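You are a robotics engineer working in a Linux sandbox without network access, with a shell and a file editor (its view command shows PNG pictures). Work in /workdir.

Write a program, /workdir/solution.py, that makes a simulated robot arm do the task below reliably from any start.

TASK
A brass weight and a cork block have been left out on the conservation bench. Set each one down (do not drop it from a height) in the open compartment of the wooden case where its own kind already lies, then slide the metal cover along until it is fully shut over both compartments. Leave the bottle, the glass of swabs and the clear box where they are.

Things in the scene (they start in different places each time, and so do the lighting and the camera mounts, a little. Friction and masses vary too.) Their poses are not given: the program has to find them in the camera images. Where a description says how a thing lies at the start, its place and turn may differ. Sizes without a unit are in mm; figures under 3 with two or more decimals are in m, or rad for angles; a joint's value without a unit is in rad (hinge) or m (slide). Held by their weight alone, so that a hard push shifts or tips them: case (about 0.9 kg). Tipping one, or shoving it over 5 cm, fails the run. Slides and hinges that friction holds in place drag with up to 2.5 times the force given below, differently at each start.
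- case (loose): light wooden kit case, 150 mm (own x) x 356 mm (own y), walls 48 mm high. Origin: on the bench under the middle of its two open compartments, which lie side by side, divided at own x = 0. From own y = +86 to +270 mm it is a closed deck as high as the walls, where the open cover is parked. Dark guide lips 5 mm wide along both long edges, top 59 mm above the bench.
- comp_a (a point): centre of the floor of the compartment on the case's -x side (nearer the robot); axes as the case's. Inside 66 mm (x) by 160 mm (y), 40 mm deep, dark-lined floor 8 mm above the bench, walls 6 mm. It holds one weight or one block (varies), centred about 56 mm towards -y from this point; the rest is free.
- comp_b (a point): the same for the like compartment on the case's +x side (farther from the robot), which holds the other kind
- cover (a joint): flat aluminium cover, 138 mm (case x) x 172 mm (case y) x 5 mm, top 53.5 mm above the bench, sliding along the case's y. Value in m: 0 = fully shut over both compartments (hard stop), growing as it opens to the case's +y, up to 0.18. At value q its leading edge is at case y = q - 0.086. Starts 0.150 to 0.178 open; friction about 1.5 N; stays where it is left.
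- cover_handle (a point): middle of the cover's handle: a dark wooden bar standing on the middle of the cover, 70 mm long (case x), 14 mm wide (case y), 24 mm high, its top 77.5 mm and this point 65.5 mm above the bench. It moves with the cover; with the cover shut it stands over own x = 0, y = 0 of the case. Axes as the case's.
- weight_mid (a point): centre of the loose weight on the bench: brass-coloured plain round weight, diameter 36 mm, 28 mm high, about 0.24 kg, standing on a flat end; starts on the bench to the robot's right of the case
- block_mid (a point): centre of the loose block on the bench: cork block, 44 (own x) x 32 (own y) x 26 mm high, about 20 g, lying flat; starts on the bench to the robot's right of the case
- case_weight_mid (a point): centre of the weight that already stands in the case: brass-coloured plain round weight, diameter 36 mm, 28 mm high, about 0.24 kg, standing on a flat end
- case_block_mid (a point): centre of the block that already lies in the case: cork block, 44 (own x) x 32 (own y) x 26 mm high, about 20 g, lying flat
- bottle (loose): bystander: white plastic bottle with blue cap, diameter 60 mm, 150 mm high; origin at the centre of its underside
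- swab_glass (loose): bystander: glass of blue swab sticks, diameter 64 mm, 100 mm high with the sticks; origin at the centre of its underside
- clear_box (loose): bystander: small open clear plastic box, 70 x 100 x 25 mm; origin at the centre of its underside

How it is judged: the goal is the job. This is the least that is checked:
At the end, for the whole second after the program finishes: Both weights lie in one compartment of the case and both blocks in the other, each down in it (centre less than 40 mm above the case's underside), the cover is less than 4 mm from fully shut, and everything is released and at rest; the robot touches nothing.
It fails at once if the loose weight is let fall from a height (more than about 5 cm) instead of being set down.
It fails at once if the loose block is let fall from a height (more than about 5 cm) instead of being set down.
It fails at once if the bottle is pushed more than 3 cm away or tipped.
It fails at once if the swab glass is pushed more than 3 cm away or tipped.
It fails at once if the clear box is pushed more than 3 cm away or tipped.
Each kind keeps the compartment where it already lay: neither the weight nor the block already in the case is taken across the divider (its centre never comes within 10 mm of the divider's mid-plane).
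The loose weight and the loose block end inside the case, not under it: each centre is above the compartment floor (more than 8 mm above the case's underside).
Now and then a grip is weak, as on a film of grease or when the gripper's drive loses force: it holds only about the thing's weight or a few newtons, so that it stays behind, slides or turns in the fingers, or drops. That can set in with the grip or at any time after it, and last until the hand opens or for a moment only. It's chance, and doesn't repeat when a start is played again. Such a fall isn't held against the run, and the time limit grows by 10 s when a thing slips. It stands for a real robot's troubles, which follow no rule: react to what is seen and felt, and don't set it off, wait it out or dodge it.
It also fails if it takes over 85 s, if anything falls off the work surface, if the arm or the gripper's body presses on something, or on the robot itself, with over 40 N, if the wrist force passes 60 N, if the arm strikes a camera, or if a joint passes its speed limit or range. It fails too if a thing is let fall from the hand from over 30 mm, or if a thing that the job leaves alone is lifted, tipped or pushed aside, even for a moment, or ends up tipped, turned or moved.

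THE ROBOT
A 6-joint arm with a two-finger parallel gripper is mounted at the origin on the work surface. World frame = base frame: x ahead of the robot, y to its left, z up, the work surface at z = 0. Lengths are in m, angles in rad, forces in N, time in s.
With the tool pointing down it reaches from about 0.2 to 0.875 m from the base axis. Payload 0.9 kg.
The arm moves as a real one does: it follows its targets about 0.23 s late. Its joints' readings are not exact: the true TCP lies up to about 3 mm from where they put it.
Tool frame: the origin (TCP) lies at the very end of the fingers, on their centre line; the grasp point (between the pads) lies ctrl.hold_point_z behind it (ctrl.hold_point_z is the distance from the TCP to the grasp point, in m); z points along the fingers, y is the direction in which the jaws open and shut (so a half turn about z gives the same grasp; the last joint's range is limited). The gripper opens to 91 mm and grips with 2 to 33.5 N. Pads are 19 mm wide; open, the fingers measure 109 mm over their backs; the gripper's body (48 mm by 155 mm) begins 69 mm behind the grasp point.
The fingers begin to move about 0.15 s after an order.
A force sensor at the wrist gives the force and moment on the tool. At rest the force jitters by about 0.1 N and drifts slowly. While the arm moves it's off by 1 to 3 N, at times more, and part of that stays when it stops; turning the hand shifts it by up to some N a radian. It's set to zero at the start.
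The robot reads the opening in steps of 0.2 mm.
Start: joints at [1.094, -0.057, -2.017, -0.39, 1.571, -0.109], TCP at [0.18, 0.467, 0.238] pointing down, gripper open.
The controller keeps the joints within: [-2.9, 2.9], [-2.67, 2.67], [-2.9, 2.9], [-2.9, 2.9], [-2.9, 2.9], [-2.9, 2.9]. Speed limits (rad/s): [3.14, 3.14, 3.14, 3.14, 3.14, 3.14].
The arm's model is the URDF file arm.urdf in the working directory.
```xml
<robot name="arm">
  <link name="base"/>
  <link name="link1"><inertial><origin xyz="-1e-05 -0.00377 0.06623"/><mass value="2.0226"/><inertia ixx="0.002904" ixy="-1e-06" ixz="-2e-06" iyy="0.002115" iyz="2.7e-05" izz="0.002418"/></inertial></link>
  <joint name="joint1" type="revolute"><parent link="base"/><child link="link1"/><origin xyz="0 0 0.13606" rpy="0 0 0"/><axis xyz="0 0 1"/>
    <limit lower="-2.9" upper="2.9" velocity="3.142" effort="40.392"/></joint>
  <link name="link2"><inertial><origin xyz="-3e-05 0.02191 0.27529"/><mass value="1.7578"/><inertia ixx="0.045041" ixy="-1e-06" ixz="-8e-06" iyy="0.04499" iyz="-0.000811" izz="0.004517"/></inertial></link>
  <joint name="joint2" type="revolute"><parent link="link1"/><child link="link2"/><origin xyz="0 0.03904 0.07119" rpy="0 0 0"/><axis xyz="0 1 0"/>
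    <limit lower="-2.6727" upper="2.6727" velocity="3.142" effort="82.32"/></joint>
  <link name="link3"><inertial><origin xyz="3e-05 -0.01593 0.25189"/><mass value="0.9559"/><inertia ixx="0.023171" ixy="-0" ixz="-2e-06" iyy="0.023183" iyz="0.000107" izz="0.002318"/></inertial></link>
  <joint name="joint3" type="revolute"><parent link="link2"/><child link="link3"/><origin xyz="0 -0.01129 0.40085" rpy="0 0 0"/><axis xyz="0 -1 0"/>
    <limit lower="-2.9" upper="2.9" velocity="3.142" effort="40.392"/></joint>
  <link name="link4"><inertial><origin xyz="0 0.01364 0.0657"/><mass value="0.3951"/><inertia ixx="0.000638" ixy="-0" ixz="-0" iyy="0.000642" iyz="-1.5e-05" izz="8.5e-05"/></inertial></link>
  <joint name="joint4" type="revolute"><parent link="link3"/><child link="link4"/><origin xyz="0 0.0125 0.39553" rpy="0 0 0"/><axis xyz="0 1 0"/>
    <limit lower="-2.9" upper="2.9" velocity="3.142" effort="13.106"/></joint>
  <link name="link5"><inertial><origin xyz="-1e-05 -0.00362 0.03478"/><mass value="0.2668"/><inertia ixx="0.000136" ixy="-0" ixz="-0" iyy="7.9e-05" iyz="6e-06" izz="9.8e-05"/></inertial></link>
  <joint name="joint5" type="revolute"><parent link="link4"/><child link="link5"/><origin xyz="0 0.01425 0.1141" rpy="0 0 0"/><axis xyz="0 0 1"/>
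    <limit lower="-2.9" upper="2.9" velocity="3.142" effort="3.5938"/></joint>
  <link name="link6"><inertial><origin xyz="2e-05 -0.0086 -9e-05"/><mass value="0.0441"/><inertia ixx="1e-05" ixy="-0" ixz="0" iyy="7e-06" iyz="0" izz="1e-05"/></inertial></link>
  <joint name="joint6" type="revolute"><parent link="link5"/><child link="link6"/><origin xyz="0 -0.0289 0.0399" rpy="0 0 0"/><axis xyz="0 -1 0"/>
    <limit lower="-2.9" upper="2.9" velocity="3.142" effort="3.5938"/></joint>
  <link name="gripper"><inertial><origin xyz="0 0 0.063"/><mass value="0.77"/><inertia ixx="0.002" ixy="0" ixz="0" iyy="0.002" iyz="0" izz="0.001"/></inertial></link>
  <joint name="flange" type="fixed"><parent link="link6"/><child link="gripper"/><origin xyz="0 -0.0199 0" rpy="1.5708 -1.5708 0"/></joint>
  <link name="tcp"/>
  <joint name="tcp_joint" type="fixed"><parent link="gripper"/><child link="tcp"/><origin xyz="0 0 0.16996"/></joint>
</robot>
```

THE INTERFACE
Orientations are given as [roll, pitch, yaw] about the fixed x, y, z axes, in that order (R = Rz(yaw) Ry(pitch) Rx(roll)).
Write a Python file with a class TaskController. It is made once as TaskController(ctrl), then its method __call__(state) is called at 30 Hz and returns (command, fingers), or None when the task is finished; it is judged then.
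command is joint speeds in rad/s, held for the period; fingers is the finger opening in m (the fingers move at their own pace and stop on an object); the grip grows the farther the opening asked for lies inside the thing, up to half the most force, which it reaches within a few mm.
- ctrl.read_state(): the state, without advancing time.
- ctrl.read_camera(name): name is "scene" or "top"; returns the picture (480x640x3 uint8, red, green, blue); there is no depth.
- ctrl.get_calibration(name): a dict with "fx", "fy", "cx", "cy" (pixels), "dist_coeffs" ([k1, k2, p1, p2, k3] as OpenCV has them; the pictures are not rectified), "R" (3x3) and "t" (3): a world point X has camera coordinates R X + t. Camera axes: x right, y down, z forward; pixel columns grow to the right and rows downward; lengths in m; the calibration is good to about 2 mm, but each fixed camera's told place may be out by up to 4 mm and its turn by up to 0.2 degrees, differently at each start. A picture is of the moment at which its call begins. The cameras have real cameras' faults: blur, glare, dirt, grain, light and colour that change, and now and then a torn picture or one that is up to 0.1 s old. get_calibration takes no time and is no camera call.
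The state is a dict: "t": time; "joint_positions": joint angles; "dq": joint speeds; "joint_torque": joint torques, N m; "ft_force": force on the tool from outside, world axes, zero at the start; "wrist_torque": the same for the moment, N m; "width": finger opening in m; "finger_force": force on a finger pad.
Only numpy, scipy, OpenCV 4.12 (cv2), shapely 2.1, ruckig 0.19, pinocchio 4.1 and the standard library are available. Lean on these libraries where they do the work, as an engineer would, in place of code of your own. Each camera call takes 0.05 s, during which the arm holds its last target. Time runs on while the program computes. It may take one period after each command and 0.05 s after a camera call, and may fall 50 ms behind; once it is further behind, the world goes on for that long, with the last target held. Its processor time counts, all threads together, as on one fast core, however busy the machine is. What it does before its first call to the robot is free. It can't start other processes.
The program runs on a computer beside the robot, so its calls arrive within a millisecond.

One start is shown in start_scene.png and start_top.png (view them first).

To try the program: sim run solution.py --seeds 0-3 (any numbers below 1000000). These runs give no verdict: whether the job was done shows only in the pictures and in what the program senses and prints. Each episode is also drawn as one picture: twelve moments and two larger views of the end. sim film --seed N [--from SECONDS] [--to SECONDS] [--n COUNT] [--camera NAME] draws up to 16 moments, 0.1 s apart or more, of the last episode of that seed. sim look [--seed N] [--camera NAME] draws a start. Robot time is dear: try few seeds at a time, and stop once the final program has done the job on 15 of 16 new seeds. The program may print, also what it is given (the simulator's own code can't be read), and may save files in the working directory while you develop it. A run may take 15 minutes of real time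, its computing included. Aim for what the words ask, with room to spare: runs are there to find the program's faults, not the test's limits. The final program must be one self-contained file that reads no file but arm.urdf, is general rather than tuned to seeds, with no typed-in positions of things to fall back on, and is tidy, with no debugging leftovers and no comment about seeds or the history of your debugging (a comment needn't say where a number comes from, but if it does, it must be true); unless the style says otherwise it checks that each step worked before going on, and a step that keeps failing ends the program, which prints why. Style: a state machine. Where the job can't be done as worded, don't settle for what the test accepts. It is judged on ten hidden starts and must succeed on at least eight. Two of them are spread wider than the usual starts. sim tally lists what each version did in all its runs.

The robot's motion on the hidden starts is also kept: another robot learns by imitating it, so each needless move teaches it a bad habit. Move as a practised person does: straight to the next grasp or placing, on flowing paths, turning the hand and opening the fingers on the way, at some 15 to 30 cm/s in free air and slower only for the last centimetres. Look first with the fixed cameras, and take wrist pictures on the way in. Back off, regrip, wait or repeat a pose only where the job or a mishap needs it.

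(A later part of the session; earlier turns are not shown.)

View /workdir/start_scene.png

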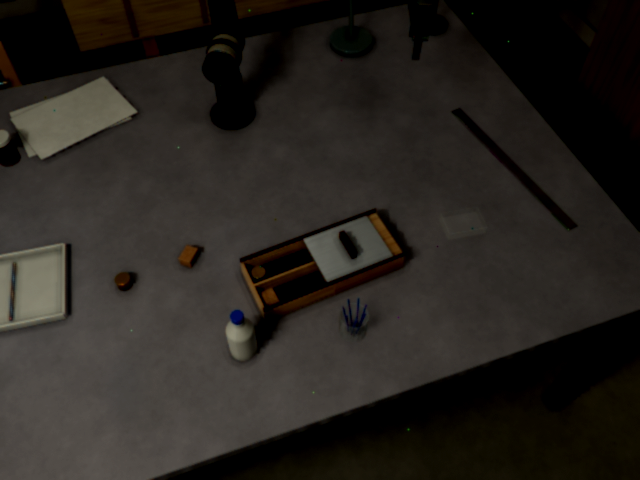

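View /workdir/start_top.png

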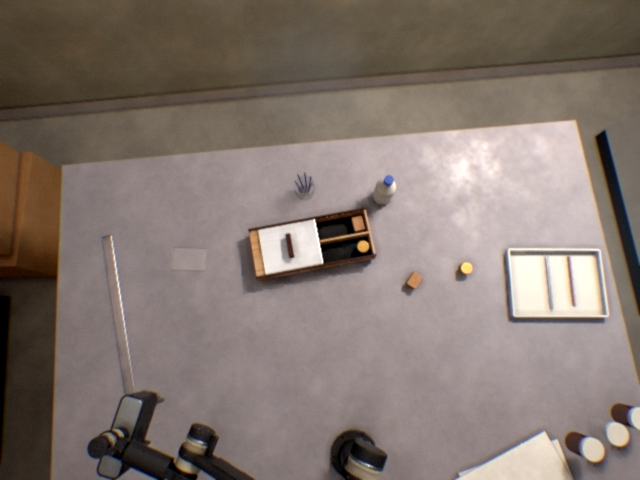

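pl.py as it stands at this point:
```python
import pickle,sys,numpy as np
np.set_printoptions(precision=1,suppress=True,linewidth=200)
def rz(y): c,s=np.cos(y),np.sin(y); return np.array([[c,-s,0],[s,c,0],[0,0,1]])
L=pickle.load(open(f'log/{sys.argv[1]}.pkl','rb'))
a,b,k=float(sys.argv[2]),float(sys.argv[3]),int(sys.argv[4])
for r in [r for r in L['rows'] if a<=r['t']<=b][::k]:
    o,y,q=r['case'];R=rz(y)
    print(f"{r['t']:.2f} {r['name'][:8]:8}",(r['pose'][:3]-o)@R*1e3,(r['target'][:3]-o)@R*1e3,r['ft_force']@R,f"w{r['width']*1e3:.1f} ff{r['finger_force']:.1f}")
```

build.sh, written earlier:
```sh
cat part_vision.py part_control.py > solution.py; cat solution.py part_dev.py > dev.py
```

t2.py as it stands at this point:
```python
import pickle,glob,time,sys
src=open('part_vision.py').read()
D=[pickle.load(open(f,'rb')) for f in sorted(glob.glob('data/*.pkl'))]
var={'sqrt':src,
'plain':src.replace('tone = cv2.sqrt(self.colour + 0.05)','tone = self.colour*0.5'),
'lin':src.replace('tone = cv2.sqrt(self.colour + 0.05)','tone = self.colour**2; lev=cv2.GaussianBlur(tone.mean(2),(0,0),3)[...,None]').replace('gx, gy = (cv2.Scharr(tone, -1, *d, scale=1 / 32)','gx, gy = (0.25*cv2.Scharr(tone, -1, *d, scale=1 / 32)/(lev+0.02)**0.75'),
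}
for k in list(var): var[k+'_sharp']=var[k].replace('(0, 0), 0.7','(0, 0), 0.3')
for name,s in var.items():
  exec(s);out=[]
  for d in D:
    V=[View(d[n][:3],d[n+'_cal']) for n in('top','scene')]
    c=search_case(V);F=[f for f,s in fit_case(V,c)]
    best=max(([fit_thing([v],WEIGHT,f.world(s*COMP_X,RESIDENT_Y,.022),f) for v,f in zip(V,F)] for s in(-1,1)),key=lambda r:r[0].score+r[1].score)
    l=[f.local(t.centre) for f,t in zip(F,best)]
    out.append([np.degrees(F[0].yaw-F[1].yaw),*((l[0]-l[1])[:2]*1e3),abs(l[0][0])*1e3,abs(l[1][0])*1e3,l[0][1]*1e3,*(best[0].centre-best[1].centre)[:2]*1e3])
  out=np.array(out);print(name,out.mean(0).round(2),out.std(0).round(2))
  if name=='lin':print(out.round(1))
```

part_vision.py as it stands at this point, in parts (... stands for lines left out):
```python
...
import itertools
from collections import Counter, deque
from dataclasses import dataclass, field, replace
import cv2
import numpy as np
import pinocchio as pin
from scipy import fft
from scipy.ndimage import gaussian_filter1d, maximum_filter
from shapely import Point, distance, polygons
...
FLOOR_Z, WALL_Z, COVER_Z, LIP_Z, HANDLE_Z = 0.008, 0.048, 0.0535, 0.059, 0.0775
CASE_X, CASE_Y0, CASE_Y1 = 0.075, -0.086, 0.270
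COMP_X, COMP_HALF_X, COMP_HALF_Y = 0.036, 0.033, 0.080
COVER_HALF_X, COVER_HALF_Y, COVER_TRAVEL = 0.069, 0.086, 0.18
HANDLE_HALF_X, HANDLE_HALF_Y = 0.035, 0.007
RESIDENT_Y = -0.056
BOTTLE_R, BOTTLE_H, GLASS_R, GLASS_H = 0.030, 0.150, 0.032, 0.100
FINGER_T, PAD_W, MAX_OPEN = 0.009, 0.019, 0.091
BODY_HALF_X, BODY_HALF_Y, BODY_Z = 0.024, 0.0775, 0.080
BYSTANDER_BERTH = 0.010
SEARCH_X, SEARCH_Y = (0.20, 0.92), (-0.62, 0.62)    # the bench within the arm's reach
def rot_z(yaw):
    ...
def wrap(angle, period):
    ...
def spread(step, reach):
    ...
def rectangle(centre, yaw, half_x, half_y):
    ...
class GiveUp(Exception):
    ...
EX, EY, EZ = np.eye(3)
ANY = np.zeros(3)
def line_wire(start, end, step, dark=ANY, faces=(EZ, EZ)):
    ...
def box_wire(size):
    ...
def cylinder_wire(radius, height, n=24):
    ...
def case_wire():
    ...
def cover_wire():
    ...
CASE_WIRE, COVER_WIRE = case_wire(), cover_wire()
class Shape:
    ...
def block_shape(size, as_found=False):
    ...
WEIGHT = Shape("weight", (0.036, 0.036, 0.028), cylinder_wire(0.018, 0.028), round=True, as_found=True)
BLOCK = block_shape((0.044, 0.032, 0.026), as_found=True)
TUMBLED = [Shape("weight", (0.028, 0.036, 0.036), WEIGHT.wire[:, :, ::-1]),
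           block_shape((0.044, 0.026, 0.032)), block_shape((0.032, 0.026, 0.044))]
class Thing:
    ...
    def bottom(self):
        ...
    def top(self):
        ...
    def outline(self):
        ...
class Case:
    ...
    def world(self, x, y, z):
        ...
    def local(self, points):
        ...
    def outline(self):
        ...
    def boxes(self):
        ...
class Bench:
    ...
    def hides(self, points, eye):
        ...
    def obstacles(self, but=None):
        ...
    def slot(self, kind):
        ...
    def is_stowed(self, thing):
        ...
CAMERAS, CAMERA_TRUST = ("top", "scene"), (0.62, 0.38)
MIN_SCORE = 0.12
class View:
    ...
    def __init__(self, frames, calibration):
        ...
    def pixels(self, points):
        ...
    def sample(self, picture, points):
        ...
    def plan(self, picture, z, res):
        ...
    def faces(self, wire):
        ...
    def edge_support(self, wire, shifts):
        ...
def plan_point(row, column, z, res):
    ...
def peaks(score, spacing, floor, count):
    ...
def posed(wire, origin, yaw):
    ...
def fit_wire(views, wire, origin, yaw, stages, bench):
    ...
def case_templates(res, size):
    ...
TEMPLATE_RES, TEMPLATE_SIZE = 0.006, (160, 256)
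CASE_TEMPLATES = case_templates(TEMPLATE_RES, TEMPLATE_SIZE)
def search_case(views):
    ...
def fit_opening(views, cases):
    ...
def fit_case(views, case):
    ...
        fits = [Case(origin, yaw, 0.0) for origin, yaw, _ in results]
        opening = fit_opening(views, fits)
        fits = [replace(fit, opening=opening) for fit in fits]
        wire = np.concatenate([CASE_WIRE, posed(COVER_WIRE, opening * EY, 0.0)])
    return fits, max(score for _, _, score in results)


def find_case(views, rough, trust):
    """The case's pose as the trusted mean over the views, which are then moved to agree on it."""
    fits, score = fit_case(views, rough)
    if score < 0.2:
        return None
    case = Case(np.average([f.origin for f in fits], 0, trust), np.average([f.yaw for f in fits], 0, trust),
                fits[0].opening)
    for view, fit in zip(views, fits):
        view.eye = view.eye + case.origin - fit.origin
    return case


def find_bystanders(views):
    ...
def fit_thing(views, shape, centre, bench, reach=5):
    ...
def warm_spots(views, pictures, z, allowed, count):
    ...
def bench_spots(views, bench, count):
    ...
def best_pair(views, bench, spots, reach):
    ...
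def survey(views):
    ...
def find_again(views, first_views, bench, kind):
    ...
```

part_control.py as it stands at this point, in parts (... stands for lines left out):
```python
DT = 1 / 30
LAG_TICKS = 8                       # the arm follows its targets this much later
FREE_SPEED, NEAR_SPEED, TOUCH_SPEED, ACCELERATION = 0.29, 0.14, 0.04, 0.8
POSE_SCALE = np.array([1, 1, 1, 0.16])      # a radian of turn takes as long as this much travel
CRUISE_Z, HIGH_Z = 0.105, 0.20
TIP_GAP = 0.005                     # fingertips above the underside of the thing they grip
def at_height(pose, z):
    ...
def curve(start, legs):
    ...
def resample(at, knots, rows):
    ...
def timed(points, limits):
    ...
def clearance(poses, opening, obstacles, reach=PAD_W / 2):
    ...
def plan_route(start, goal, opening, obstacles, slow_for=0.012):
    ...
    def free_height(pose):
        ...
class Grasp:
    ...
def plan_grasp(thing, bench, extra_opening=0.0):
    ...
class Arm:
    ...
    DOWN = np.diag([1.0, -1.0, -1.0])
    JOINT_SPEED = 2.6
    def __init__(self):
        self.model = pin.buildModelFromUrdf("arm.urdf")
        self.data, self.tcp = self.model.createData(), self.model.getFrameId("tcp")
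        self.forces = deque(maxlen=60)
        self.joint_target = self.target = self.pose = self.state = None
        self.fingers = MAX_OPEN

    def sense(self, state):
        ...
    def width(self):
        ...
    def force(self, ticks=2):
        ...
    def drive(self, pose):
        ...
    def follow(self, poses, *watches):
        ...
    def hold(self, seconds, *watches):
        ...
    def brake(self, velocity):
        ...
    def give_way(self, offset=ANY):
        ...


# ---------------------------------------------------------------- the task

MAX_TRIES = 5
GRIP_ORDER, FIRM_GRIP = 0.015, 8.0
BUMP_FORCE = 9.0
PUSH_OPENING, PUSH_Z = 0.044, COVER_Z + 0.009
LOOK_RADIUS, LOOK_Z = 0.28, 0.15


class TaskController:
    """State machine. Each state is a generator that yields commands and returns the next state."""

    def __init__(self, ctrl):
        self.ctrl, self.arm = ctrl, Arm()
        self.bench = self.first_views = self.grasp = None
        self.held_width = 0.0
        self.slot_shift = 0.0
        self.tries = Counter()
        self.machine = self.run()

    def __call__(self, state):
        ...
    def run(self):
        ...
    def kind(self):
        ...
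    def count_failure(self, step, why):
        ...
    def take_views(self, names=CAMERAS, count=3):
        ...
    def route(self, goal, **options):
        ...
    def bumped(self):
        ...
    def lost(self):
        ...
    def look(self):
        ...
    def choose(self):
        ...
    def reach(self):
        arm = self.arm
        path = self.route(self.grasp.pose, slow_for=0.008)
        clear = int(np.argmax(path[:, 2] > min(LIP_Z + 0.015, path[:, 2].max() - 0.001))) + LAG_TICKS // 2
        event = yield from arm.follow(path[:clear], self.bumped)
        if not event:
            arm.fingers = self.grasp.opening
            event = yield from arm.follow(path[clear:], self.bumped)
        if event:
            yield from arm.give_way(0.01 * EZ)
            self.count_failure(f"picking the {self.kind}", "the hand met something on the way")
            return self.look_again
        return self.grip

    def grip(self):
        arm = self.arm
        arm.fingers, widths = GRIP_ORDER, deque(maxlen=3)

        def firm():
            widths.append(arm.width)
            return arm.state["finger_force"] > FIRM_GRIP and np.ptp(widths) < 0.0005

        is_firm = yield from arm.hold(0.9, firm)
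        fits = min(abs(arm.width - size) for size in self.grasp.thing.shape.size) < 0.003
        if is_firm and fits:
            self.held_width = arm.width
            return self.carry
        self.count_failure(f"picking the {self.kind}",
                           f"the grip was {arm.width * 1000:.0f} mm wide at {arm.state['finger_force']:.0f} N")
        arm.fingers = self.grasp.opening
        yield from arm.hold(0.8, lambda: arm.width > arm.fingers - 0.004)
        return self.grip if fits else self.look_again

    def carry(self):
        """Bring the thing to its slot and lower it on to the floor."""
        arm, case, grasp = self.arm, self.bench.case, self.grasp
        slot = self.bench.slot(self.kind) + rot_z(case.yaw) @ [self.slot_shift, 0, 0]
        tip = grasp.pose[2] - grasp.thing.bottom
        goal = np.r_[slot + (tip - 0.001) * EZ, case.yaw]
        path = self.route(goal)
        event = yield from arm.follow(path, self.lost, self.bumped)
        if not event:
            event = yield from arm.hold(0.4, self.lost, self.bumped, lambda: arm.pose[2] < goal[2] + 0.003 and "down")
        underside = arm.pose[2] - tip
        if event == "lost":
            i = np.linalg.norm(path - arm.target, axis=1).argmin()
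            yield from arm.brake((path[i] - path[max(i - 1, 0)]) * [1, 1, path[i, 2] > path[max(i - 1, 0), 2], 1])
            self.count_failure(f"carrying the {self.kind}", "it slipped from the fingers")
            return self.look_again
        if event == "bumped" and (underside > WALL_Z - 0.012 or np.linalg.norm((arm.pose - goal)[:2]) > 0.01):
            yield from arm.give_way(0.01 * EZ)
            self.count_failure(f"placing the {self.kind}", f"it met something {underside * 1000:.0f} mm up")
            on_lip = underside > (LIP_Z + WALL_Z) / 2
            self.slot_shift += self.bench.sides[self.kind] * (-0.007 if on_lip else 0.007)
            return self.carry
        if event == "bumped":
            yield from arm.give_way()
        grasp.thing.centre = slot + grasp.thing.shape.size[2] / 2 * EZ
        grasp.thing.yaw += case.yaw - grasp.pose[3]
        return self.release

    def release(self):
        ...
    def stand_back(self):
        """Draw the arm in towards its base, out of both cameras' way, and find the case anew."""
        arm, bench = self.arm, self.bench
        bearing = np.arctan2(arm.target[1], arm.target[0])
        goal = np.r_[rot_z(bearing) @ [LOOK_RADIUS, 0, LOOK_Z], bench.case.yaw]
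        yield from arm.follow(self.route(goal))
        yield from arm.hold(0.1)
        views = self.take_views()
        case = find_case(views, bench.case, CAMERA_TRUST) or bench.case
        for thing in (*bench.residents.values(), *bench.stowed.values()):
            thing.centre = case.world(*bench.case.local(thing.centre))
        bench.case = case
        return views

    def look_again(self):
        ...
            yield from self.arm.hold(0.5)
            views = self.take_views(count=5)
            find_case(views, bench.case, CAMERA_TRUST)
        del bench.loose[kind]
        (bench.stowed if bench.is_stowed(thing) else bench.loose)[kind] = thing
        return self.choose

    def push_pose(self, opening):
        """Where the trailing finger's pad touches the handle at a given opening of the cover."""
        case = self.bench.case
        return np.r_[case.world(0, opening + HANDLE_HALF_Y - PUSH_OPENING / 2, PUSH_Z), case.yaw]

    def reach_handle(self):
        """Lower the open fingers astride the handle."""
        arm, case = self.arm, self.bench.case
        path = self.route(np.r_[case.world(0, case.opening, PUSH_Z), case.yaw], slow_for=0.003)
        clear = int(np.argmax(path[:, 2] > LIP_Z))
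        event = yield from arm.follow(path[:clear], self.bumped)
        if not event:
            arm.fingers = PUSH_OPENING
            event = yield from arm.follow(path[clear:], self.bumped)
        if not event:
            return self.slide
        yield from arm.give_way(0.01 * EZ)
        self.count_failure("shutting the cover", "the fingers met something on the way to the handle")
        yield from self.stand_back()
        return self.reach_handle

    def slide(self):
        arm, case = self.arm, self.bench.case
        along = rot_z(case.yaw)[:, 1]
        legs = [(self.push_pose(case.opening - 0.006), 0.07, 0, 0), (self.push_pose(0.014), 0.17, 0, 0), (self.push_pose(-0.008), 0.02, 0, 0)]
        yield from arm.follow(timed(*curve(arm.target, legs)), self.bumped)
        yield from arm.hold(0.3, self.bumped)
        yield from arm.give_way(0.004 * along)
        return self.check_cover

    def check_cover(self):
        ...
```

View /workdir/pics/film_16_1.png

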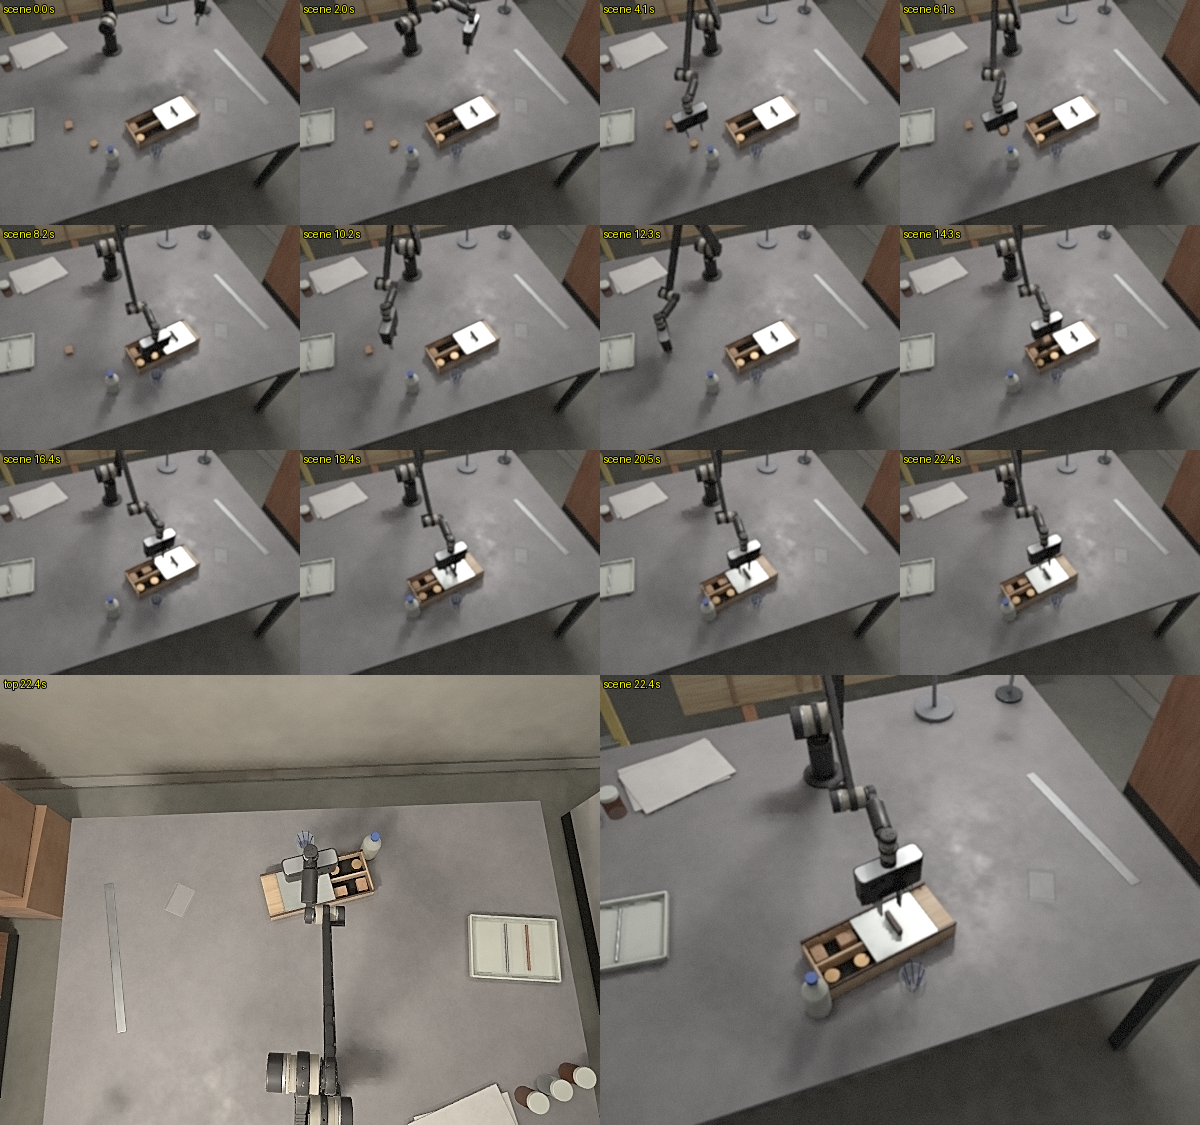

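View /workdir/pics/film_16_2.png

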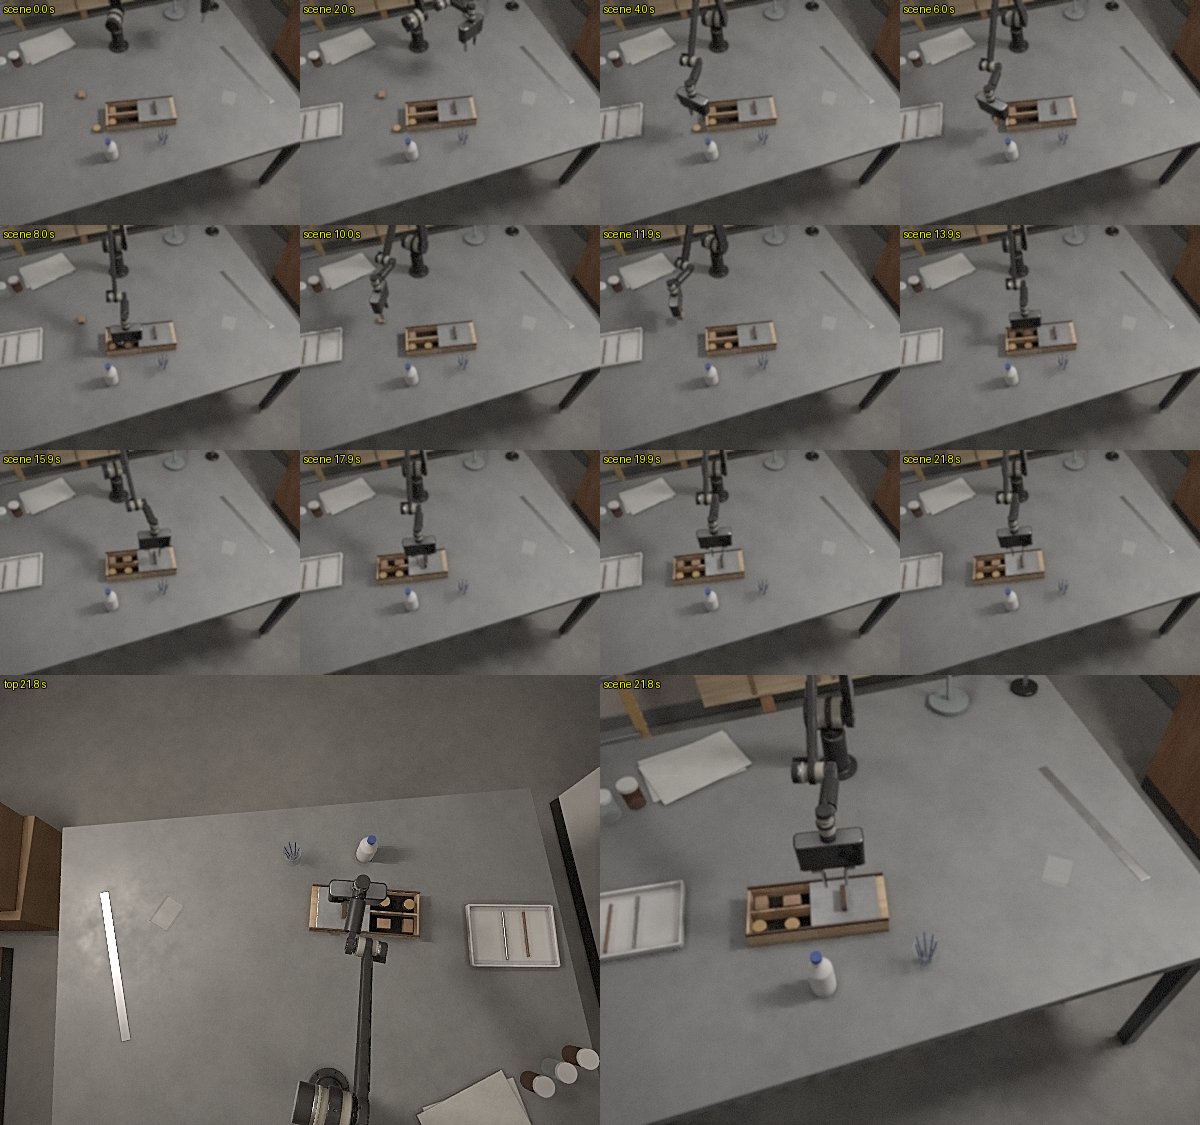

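```bash
cd /workdir; python3 - <<'E'
s=open('part_vision.py').read()
s=s.replace('''def find_case(views, rough, trust):''','''def track_case(views, case):
    """Rough pose of a case seen before, allowing for its having been dragged lengthwise."""
    wire = posed(CASE_WIRE, case.origin, case.yaw)
    shifts = np.array(list(itertools.product(spread(0.003, 3), np.arange(-0.2, 0.05, 0.002), [0.0])))
    shifts = shifts @ rot_z(case.yaw).T
    seen = [view.faces(wire) & ~Bench(case).hides(wire[:, 0], view.eye) for view in views]
    support = sum(view.edge_support(wire[s], shifts).mean(1) for view, s in zip(views, seen))
    case = replace(case, origin=case.origin + shifts[support.argmax()])
    return replace(case, opening=fit_opening(views, [case] * len(views)))


def find_case(views, rough, trust):''')
open('part_vision.py','w').write(s)
s=open('part_control.py').read()
s=s.replace('deque(maxlen=60)','deque(maxlen=24)')
s=s.replace('PUSH_OPENING, PUSH_Z = 0.044, COVER_Z + 0.009','PUSH_OPENING, PRESS_FORCE = 0.044, 16.0')
s=s.replace('find_case(views, bench.case, CAMERA_TRUST) or','find_case(views, track_case(views, bench.case), CAMERA_TRUST) or')
s=s.replace('''        if not event:
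            event = yield from arm.hold(0.4, self.lost, self.bumped, lambda: arm.pose[2] < goal[2] + 0.003 and "down")
        underside = arm.pose[2] - tip
''','''        if not event:
            carrying = arm.force(6)[2]
            event = yield from arm.hold(0.4, self.lost, lambda: arm.force()[2] > carrying + 1.5 and "down")
        underside = arm.pose[2] - felt_tip
''').replace('''        tip = grasp.pose[2] - grasp.thing.bottom
''','''        tip, felt_tip = grasp.pose[2] - grasp.thing.bottom, self.grip_z - grasp.thing.bottom
''').replace('''            self.held_width = arm.width
''','''            self.held_width, self.grip_z = arm.width, arm.pose[2]
''').replace('self.held_width = 0.0\n        self.slot_shift = 0.0','self.held_width = self.grip_z = self.slot_shift = 0.0\n        self.no_load = None')
a=s.index('    def push_pose');b=s.index('    def reach_handle')
s=s[:a]+s[b:]
s=s.replace('case.opening, PUSH_Z), case.yaw], slow_for=0.003)','case.opening, COVER_Z + 0.004), case.yaw], slow_for=0.003)').replace('return self.slide\n','return self.press\n')
a=s.index('    def slide(self)')
s=s[:a]+'''    def load(self, ticks=2):
        """Force on the hand from the cover, in the case's axes."""
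        return (self.arm.force(ticks) - self.no_load) @ rot_z(self.bench.case.yaw)

    def press(self):
        """Bear down on the cover: the case holds the bench less firmly than the cover holds the case."""
        arm = self.arm
        self.no_load = arm.force(8)
        for _ in range(60):
            if self.load()[2] > 0.75 * PRESS_FORCE:
                return self.slide
            speed = 0.03 if arm.target[2] > COVER_Z - 0.005 else 0.008
            yield arm.drive(at_height(arm.target, arm.target[2] - speed * DT))
        raise GiveUp("no cover")

    def slide(self):
        arm, case = self.arm, self.bench.case
        axes = np.c_[rot_z(case.yaw).T, np.zeros(3)]
        start = arm.target
        legs = [(start - (case.opening - 0.008) * axes[1], 0.15, 0, 0), (start - (case.opening + 0.012) * axes[1], 0.02, 0, 0)]
        offset = np.zeros(4)
        path = timed(*curve(start, legs))
        for pose in np.r_[path, [path[-1]] * 8]:
            across, along, up = self.load()
            offset += DT * 0.0006 * (across * axes[0] + (up - PRESS_FORCE) * axes[2])
            yield arm.drive(pose + offset)
        yield from arm.give_way()
        return self.check_cover

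    def check_cover(self):
        arm = self.arm
        yield from arm.follow(timed(*curve(arm.target, [(at_height(arm.target, 0.13), FREE_SPEED, 0, 0)])))
        yield from arm.hold(0.1)
        views = self.take_views()
        for v in views:
            (c,), sc = fit_case([v], track_case([v], replace(self.bench.case, opening=0.0)))
            print(self.bench.case.local(c.origin).round(4), round(c.yaw - self.bench.case.yaw, 3), round(c.opening, 4), round(sc, 2), self.bench.case.opening)
        return None
'''
open('part_control.py','w').write(s)
E
sh build.sh; sim run dev.py --seeds 0,2
```

```text
seed 0: ran (21.57 s, 0.61 s of it while the program computed)
  peaks (forces smoothed over 0.04 s; joint_speed as a share of its limit): {'wrist_N': 18.45, 'joint_speed': 0.31}
  printed:
    [ 0.0084 -0.0055  0.    ] 0.012 -0.0005 0.31 0.17099999999999985
    [-0.0005 -0.0061  0.    ] -0.003 -0.0005 0.49 0.17099999999999985
    52127 reach@0.0 [weight  [ 390. -396.   14.] s0.42 turn0 op64 c0.0] grip@4.8 carry@5.3 [w35.6] release@8.0 reach@8.2 [block  [ 592. -329.   13.] s0.37 turn-44 op72 c0.3] grip@10.6 carry@11.0 [w43.7] release@13.5 reach_handle@13.7 press@15.4 slide@16.0 check_cover@18.8 end@19.6
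seed 2: ran (22.3 s, 0.67 s of it while the program computed)
  peaks (forces smoothed over 0.04 s; joint_speed as a share of its limit): {'wrist_N': 19.15, 'joint_speed': 0.53}
  printed:
    [ 0.0015 -0.0037  0.    ] -0.005 -0.0015 0.38 0.16399999999999984
    [ 0.0025 -0.0021  0.    ] -0.006 -0.0015 0.53 0.16399999999999984
    89023 reach@0.0 [weight  [ 590. -246.   14.] s0.48 turn-40 op64 c0.3] grip@4.8 carry@5.3 [w35.4] release@7.7 reach@7.9 [block  [ 344. -286.   13.] s0.33 turn87 op72 c0.6] grip@10.8 carry@11.2 [w43.7] release@14.2 reach_handle@14.4 press@16.0 slide@16.7 check_cover@19.5 end@20.3
seed 0 drawn, picture: /workdir/pics/film_18_0.png
seed 2 drawn, picture: /workdir/pics/film_18_2.png
2 run
```

View /workdir/pics/film_18_0.png

```bash
cd /workdir; python3 pl.py 52127 15.2 19.3 2; echo; python3 pl.py 89023 15.9 20 2; echo;  python3 pl.py 89023 13.4 14.5 2
```

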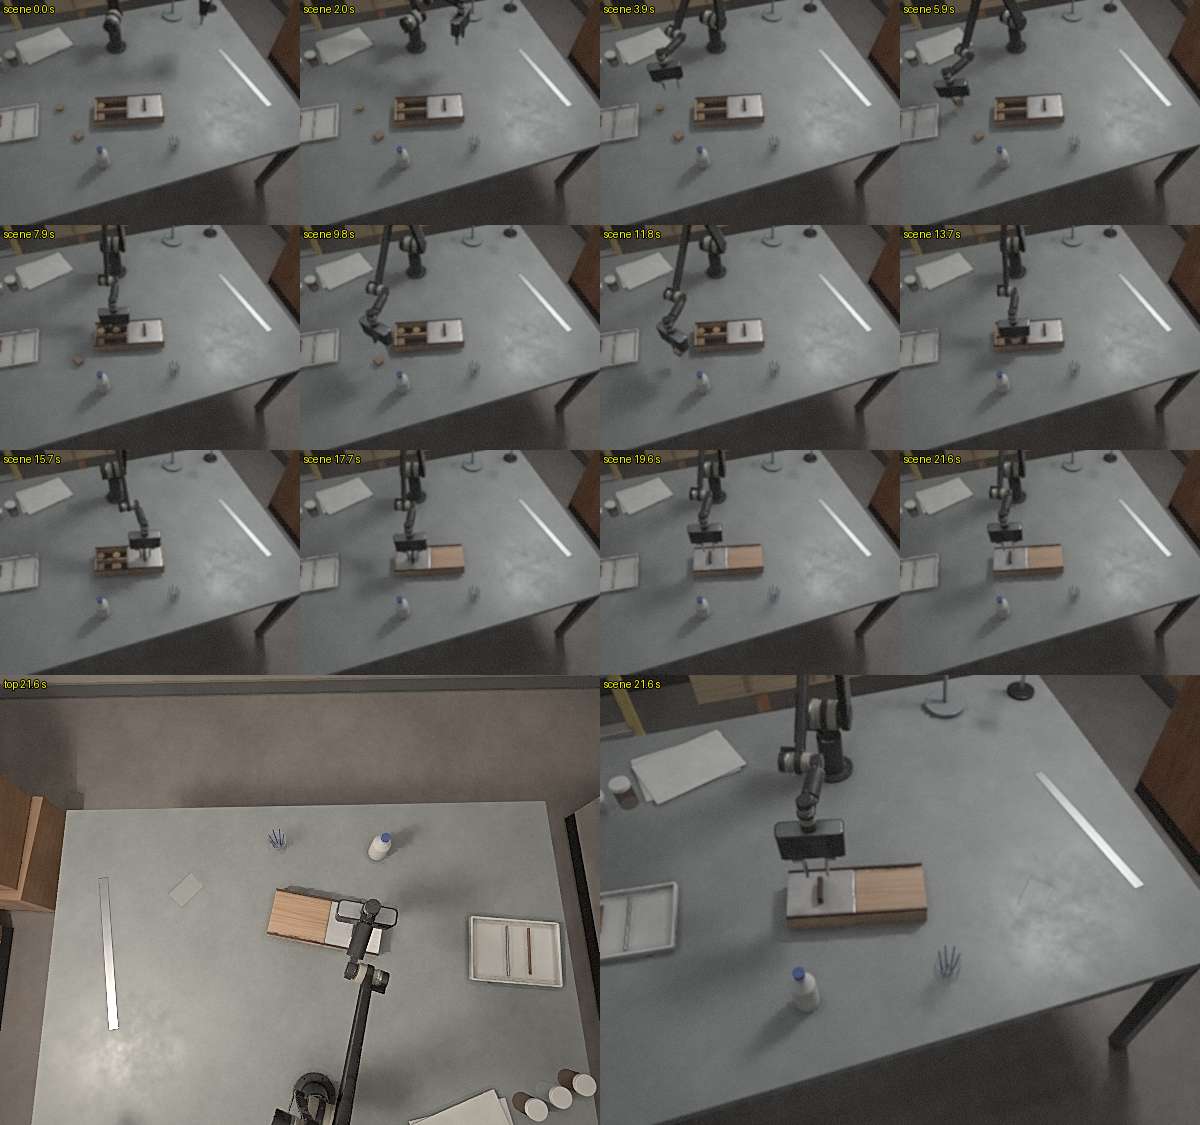

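```text
15.21 reach_ha [  2.9 166.2  86.5] [ -0.  171.   59.8] [ 7.1 -6.   0.5] w44.1 ff0.0
15.28 reach_ha [  2.  168.1  78.8] [ -0. 171.  58.] [ 7.5 -5.7 -0.4] w44.1 ff0.0
15.34 reach_ha [  1.4 169.1  72.1] [ -0.  171.   57.5] [ 6.8 -6.  -1. ] w44.1 ff0.0
15.41 press    [  1.1 169.7  67. ] [ -0.  171.   56.5] [ 7.3 -6.3  0.2] w44.1 ff0.0
15.47 press    [  1.  170.   63.6] [ -0.  171.   54.5] [ 7.1 -6.  -0.2] w44.1 ff0.0
15.54 press    [  1.1 170.3  61.5] [ -0.  171.   52.5] [ 7.2 -6.4 -0.1] w44.1 ff0.0
15.61 press    [  1.2 170.4  59.6] [ -0.  171.   50.5] [ 7.8 -5.9  0.1] w44.1 ff0.0
15.68 press    [  1.2 170.5  57.7] [ -0.  171.   48.5] [ 8.2 -5.6 -0.1] w44.1 ff0.0
15.74 press    [  1.2 170.6  55.8] [ -0. 171.  48.] [ 8.1 -5.6  0.3] w44.1 ff0.0
15.81 press    [  1.1 170.7  53.8] [ -0.  171.   47.4] [ 6.9 -6.3  1. ] w44.1 ff1.4
15.88 press    [  2.  170.9  53.7] [ -0.  171.   46.9] [ 2.6 -7.   9.6] w43.9 ff4.7
15.94 press    [  2.8 171.   53.6] [ -0.  171.   46.4] [ 2.  -6.7 11.7] w43.9 ff5.9
16.01 slide    [  3.3 171.1  53.6] [ -0.2 170.7  46.2] [ 1.1 -7.  14.2] w43.9 ff6.9
16.07 slide    [  3.8 171.2  53.6] [ -0.5 168.7  46.2] [ 1.  -7.2 15.6] w43.9 ff7.7
16.14 slide    [  4.1 171.3  53.6] [ -0.7 163.5  46.2] [ 0.8 -7.  15.8] w43.9 ff7.9
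16.21 slide    [  4.2 171.3  53.6] [ -1.  155.   46.2] [ 1.  -6.5 14.7] w43.9 ff7.3
16.27 slide    [  4.2 171.2  53.6] [ -1.2 145.1  46.2] [ 0.4 -2.1 17. ] w43.9 ff8.4
16.34 slide    [  4.2 168.6  53.6] [ -1.5 135.1  46.2] [ 0.8 -2.2 17.2] w43.9 ff8.4
16.41 slide    [  4.1 163.   53.6] [ -1.8 125.1  46.3] [ 0.8 -2.1 16.9] w43.9 ff8.3
16.48 slide    [  4.1 155.5  53.6] [ -2.  115.1  46.3] [ 1.5 -1.4 16.5] w43.9 ff8.2
16.54 slide    [  4.  146.7  53.6] [ -2.3 105.1  46.3] [ 1.5 -1.5 16.2] w43.9 ff8.1
16.61 slide    [  4.  137.4  53.6] [-2.5 95.1 46.3] [ 2.4 -1.8 15.7] w43.9 ff7.9
16.68 slide    [  4.  127.6  53.6] [-2.7 85.1 46.3] [ 2.4 -1.5 16.1] w43.9 ff7.7
16.74 slide    [  4.  117.6  53.6] [-2.8 75.1 46.3] [ 3.2 -1.4 15.3] w43.9 ff7.6
16.81 slide    [  3.9 107.5  53.6] [-3.  65.1 46.3] [ 3.9 -1.5 15.5] w43.9 ff7.4
16.88 slide    [ 3.9 97.4 53.6] [-3.1 55.1 46.3] [ 4.7 -2.1 15.2] w43.9 ff7.3
16.94 slide    [ 3.9 87.3 53.6] [-3.2 45.1 46.2] [ 4.5 -2.5 14. ] w43.9 ff7.3
17.01 slide    [ 3.8 77.1 53.6] [-3.3 35.1 46.2] [ 4.9 -2.8 15.1] w43.9 ff7.3
17.07 slide    [ 3.8 66.9 53.6] [-3.4 25.1 46.2] [ 5.2 -2.2 15.6] w43.9 ff7.3
17.14 slide    [ 3.8 56.8 53.6] [-3.5 16.2 46.2] [ 4.7 -1.  15.4] w43.9 ff7.4
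17.21 slide    [ 3.8 46.7 53.6] [-3.6 10.4 46.2] [ 4.7 -2.2 14.6] w43.9 ff7.4
17.27 slide    [ 3.7 36.8 53.6] [-3.7  7.6 46.1] [ 5.5 -2.3 15.1] w43.9 ff7.4
17.34 slide    [ 3.7 28.  53.6] [-3.8  6.2 46.1] [ 5.4 -2.9 13.9] w43.9 ff7.2
17.41 slide    [ 3.7 21.  53.6] [-3.9  4.8 46. ] [ 6.  -2.9 13.4] w43.9 ff7.0
17.48 slide    [ 3.7 16.  53.6] [-4.   3.5 45.9] [ 6.6 -2.4 12.8] w43.9 ff6.7
17.54 slide    [ 3.7 12.4 53.6] [-4.   2.2 45.7] [ 6.8 -2.3 12.4] w43.9 ff6.5
17.61 slide    [ 3.6  9.8 53.6] [-4.   0.8 45.6] [ 7.  -1.9 11.8] w43.9 ff6.1
17.68 slide    [ 3.6  7.8 53.6] [-4.  -0.5 45.4] [ 7.3 -2.4 11.3] w43.9 ff5.8
17.74 slide    [ 3.6  6.1 53.6] [-4.  -1.8 45.2] [ 7.7 -2.5 11. ] w43.9 ff5.4
17.81 slide    [ 3.6  4.6 53.7] [-3.9 -3.2 45. ] [ 8.6 -2.2 10.5] w43.9 ff5.1
17.88 slide    [ 3.6  3.1 53.6] [-3.9 -4.5 44.8] [ 8. -2. 11.] w43.9 ff5.7
17.94 slide    [ 3.6  1.7 53.6] [-3.9 -5.8 44.7] [ 7.3 -2.2 13. ] w43.9 ff6.3
18.01 slide    [ 3.6  0.3 53.6] [-3.9 -7.2 44.6] [ 6.3 -2.3 14.2] w43.9 ff6.9
18.07 slide    [ 3.7 -1.1 53.6] [-3.9 -8.5 44.5] [ 5.6 -1.9 15.5] w43.9 ff7.5
18.14 slide    [ 3.7 -1.5 53.6] [-4.  -9.8 44.6] [ 4.4  0.5 17.4] w43.9 ff8.4
18.21 slide    [ 4.  -2.1 53.6] [ -4.1 -11.   44.5] [ 6.3  0.3 13.4] w43.9 ff6.8
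18.27 slide    [ 4.2 -3.2 53.6] [ -4.1 -11.7  44.5] [ 7.5  0.3 13.9] w43.9 ff6.9
18.34 slide    [ 4.2 -4.3 53.6] [ -4.1 -12.   44.4] [ 7.8  0.  14.2] w43.9 ff7.0
18.41 slide    [ 4.2 -5.3 53.6] [ -4.1 -12.   44.3] [ 7.6  0.2 14.7] w43.9 ff7.2
18.48 slide    [ 4.2 -6.1 53.6] [ -4.1 -12.   44.3] [ 7.8  0.4 14.9] w43.9 ff7.3
18.54 slide    [ 4.2 -6.6 53.6] [ -4.1 -12.   44.3] [ 7.5  0.6 15.6] w43.9 ff7.4
18.61 slide    [ 4.2 -6.9 53.6] [ -4.1 -12.   44.3] [ 7.2  0.5 15.5] w43.9 ff7.5
18.68 slide    [ 4.3 -7.  53.6] [ -1.3 -10.3  47.4] [ 7.2  0.8 15.7] w43.9 ff7.6
18.74 slide    [ 4.3 -7.1 53.6] [ 4.3 -7.  53.6] [ 6.8  0.6 15.7] w43.9 ff7.7
18.81 check_co [ 4.3 -7.1 53.6] [ 4.3 -7.  53.9] [ 6.   0.5 15.1] w43.9 ff7.3
18.88 check_co [ 4.3 -7.1 53.7] [ 4.3 -7.  55.8] [ 6.4 -2.3  9.6] w43.9 ff4.8
18.94 check_co [ 4.3 -7.1 53.7] [ 4.3 -7.  61.1] [ 8.1 -4.4  5.1] w43.9 ff2.5
19.01 check_co [ 3.9 -7.2 53.9] [ 4.3 -7.  70. ] [ 8.4 -5.8  0.5] w44.1 ff0.5
19.07 check_co [ 2.5 -7.7 54.6] [ 4.3 -7.  82.4] [ 7.1 -6.3 -1.2] w44.1 ff0.0
19.14 check_co [ 2.4 -8.  58.7] [ 4.3 -7.  97.3] [ 6.9 -6.3 -0.7] w44.1 ff0.0
19.21 check_co [ 3.  -8.5 66.3] [  4.3  -7.  110.6] [ 7.1 -5.6 -0. ] w44.1 ff0.0
19.27 check_co [ 3.5 -9.1 76.3] [  4.3  -7.  120.4] [ 6.5 -6.3 -0.8] w44.1 ff0.0

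15.91 reach_ha [  0.4 160.7  80. ] [ -0.  164.   58.2] [-1.7 -0.3  0. ] w44.1 ff0.0
15.97 reach_ha [  1.4 162.1  73.9] [ -0.  164.   57.5] [-1.  -1.5  0.1] w44.1 ff0.0
16.04 press    [  1.5 162.7  68.5] [ -0.  164.   56.5] [-1.8 -1.7  0.1] w44.1 ff0.0
16.11 press    [  1.4 163.   64.7] [ -0.  164.   54.5] [-2.6 -1.5 -0.1] w44.1 ff0.0
16.18 press    [  1.4 163.3  62.2] [ -0.  164.   52.5] [-1.9 -1.4 -0. ] w44.1 ff0.0
16.24 press    [  1.5 163.4  60.2] [ -0.  164.   50.5] [-1.2 -1.8 -0. ] w44.1 ff0.0
16.31 press    [  1.4 163.5  58.1] [ -0.  164.   48.5] [-1.6 -1.1  0.5] w44.1 ff0.0
16.38 press    [  1.3 163.6  56.1] [ -0. 164.  48.] [-1.5 -1.6 -0.2] w44.1 ff0.0
16.44 press    [  1.2 163.7  54.1] [ -0.  164.   47.4] [-1.7 -1.  -0.3] w44.1 ff0.0
16.51 press    [  1.9 163.8  53.8] [ -0.  164.   46.9] [-5.2 -2.7  7.8] w43.9 ff3.7
16.57 press    [  2.6 163.9  53.7] [ -0.  164.   46.4] [-6.5 -2.8 10.3] w43.9 ff5.0
16.64 press    [  3.1 164.   53.7] [ -0.  164.   45.8] [-7.  -2.9 11.7] w43.9 ff5.8
16.71 slide    [  3.5 164.1  53.7] [ -0.1 164.   45.5] [-7.7 -3.1 13.2] w43.9 ff6.6
16.77 slide    [  3.9 164.2  53.7] [ -0.4 163.1  45.4] [-8.2 -3.3 14.4] w43.9 ff7.3
16.84 slide    [  4.2 164.2  53.6] [ -0.6 159.6  45.3] [-8.4 -3.3 15.2] w43.9 ff7.7
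16.91 slide    [  4.4 164.3  53.7] [ -0.9 152.5  45.3] [-8.  -3.3 15.2] w43.9 ff7.5
16.98 slide    [  4.4 164.2  53.7] [ -1.2 143.1  45.2] [-8.3 -1.  15.2] w43.9 ff7.7
17.04 slide    [  4.3 163.8  53.7] [ -1.4 133.1  45.2] [-8.1  3.2 15.7] w43.9 ff7.9
17.11 slide    [  4.2 159.9  53.7] [ -1.7 123.1  45.2] [-7.9  3.8 16. ] w43.9 ff8.0
17.18 slide    [  4.1 153.5  53.7] [ -1.9 113.1  45.2] [-8.7  2.3 16.2] w43.9 ff8.2
17.24 slide    [  4.  145.4  53.7] [ -2.2 103.1  45.2] [-8.1  3.5 17. ] w43.9 ff8.4
17.31 slide    [  3.9 136.4  53.6] [-2.5 93.1 45.2] [-8.5  3.3 17.5] w43.9 ff8.5
17.38 slide    [  3.8 126.8  53.6] [-2.8 83.1 45.3] [-8.9  4.1 17.4] w43.9 ff8.7
17.44 slide    [  3.6 117.   53.6] [-3.1 73.1 45.3] [-8.8  3.  16.1] w43.9 ff8.7
17.51 slide    [  3.5 107.   53.6] [-3.3 63.1 45.3] [-8.3  2.9 16.7] w43.9 ff8.7
17.57 slide    [ 3.4 96.9 53.6] [-3.6 53.1 45.3] [-7.6  3.4 17.2] w43.9 ff8.7
17.64 slide    [ 3.2 86.7 53.6] [-3.8 43.1 45.4] [-8.7  2.6 17.6] w43.9 ff8.6
17.71 slide    [ 3.1 76.6 53.6] [-4.1 33.1 45.4] [-7.7  2.  16.5] w43.9 ff8.6
17.77 slide    [ 2.9 66.4 53.6] [-4.3 23.2 45.4] [-8.   2.4 16.3] w43.9 ff8.5
17.84 slide    [ 2.8 56.2 53.6] [-4.6 14.8 45.4] [-7.1  3.2 17.3] w43.9 ff8.4
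17.91 slide    [ 2.7 46.1 53.6] [-4.8  9.6 45.5] [-7.3  2.1 17.1] w43.9 ff8.3
17.98 slide    [ 2.5 36.3 53.6] [-5.   7.3 45.5] [-7.6  2.5 16.7] w43.9 ff8.1
18.04 slide    [ 2.4 27.8 53.6] [-5.2  5.9 45.5] [-6.1  1.5 16.2] w43.9 ff7.8
18.11 slide    [ 2.3 21.1 53.6] [-5.4  4.6 45.5] [-4.9  2.7 14.9] w43.9 ff7.4
18.18 slide    [ 2.2 16.3 53.7] [-5.5  3.2 45.4] [-3.   2.  14.2] w43.9 ff7.0
18.24 slide    [ 2.2 13.  53.7] [-5.5  1.9 45.3] [-2.4  2.9 13.9] w43.9 ff6.7
18.31 slide    [ 2.1 10.5 53.7] [-5.6  0.6 45.2] [-2.5  2.8 13.4] w43.9 ff6.6
18.38 slide    [ 2.1  8.5 53.7] [-5.6 -0.8 45.1] [-2.6  2.6 13.5] w43.9 ff6.6
18.44 slide    [ 2.1  6.8 53.7] [-5.6 -2.1 45. ] [-3.   2.6 14. ] w43.9 ff6.8
18.51 slide    [ 2.1  5.3 53.7] [-5.7 -3.4 44.8] [-3.   2.9 13.5] w43.9 ff7.0
18.57 slide    [ 2.   3.9 53.6] [-5.7 -4.8 44.7] [-3.5  2.9 13.8] w43.9 ff7.2
18.64 slide    [ 2.   2.5 53.6] [-5.8 -6.1 44.7] [-3.7  2.6 14.8] w43.9 ff7.4
18.71 slide    [ 2.   1.1 53.6] [-5.9 -7.4 44.6] [-3.9  2.5 15.3] w43.9 ff7.6
18.77 slide    [ 2.  -0.3 53.6] [-6.  -8.8 44.6] [-4.1  3.2 15.2] w43.9 ff7.7
18.84 slide    [ 2.  -1.7 53.6] [ -6.1 -10.1  44.5] [-3.8  2.7 15.4] w43.9 ff7.8
18.91 slide    [ 2.  -2.6 53.6] [ -6.2 -11.2  44.5] [-4.3  4.4 15.6] w43.9 ff7.9
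18.98 slide    [ 2.1 -2.8 53.7] [ -6.3 -11.8  44.4] [-2.7  5.8 13.3] w43.9 ff6.8
19.04 slide    [ 2.1 -3.9 53.7] [ -6.3 -12.   44.3] [-1.6  4.2 12. ] w43.9 ff6.1
19.11 slide    [ 2.1 -4.9 53.7] [ -6.3 -12.   44.1] [-1.4  4.6 12.4] w43.9 ff6.2
19.18 slide    [ 2.1 -5.6 53.7] [ -6.3 -12.   43.9] [-2.   4.9 12.3] w43.9 ff6.3
19.24 slide    [ 2.1 -6.1 53.7] [ -6.3 -12.   43.8] [-1.7  4.5 12.8] w43.9 ff6.3
19.31 slide    [ 2.1 -6.4 53.7] [ -6.3 -12.   43.6] [-1.6  4.8 12.6] w43.9 ff6.3
19.38 slide    [ 2.1 -6.5 53.7] [ -3.5 -10.2  46.9] [-1.6  4.9 12.3] w43.9 ff6.3
19.44 slide    [ 2.1 -6.6 53.7] [ 2.1 -6.5 53.7] [-1.6  4.7 12.6] w43.9 ff6.4
19.51 check_co [ 2.1 -6.6 53.7] [ 2.1 -6.5 54. ] [-1.8  4.4 12.1] w43.9 ff6.2
19.57 check_co [ 2.1 -6.5 53.8] [ 2.1 -6.5 55.9] [-1.9  2.   7.2] w43.9 ff3.7
19.64 check_co [ 2.1 -6.5 53.8] [ 2.1 -6.5 61.2] [-0.9 -0.   3.2] w43.9 ff1.7
19.71 check_co [ 1.8 -6.7 53.9] [ 2.1 -6.5 70.1] [-0.7 -1.1  1.3] w44.1 ff0.6
19.77 check_co [ 0.3 -7.3 54.5] [ 2.1 -6.5 82.5] [-1.5 -1.4 -0.6] w44.1 ff0.0
19.84 check_co [ 0.  -7.5 58.4] [ 2.1 -6.5 97.3] [-2.1 -2.  -0.6] w44.1 ff0.0
19.91 check_co [ 0.7 -7.9 66.1] [  2.1  -6.5 110.6] [-2.6 -1.4 -1.3] w44.1 ff0.0
19.98 check_co [ 1.4 -8.5 76.3] [  2.1  -6.5 120.5] [-1.9 -2.1 -0.4] w44.1 ff0.0

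13.41 carry    [-37.5  18.3  71.5] [-36.   19.5  35. ] [-1.8 -1.5 -0.7] w43.7 ff16.7
13.47 carry    [-35.8  19.7  63.1] [-36.   19.5  27.8] [-1.2 -1.2 -0.1] w43.7 ff16.8
13.54 carry    [-35.2  20.6  54. ] [-36.   19.5  23.6] [-2.2 -1.1 -0.5] w43.7 ff16.8
13.61 carry    [-35.1  21.   45.3] [-36.   19.5  20.8] [-1.8 -2.3 -0.3] w43.7 ff16.7
13.68 carry    [-35.1  21.2  37.9] [-36.   19.5  18.2] [-1.2 -1.5 -0.6] w43.7 ff16.8
13.74 carry    [-35.1  20.9  32. ] [-36.   19.5  15.5] [-1.7 -2.1 -1.2] w43.7 ff16.7
13.81 carry    [-35.   20.7  27.4] [-36.   19.5  13.2] [-1.7 -1.7 -0. ] w43.7 ff16.8
13.88 carry    [-34.9  20.5  23.7] [-36.   19.5  12.1] [-1.9 -1.4 -0.6] w43.7 ff16.8
13.94 carry    [-34.9  20.4  20.4] [-36.   19.5  12. ] [-1.6 -1.1 -0.4] w43.7 ff16.8
14.01 carry    [-35.   20.1  17.8] [-36.   19.5  12. ] [-2.3 -2.  -0.6] w43.7 ff16.8
14.07 carry    [-35.   19.9  16.1] [-36.   19.5  12. ] [-1.6 -1.4 -0.2] w43.7 ff16.7
14.14 carry    [-34.9  19.7  15.1] [-36.   19.5  12. ] [-1.8 -1.1  1. ] w43.7 ff16.8
14.21 release  [-34.5  19.7  15. ] [-36.   19.5  12. ] [-2.3 -1.3  2.8] w43.7 ff16.8
14.28 release  [-34.4  19.7  14.9] [-36.   19.5  12. ] [-2.9 -0.9  4. ] w43.7 ff16.8
14.34 release  [-34.4  19.5  14.8] [-36.   19.5  12. ] [-1.  -0.8  0.4] w44.3 ff0.0
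14.41 reach_ha [-35.   19.1  13.8] [-36.   19.5  12.3] [-1.5 -1.5  0.2] w50.1 ff0.0
14.47 reach_ha [-35.   18.8  13.5] [-36.   19.5  14.3] [-1.6 -1.5  0. ] w52.8 ff0.0
```

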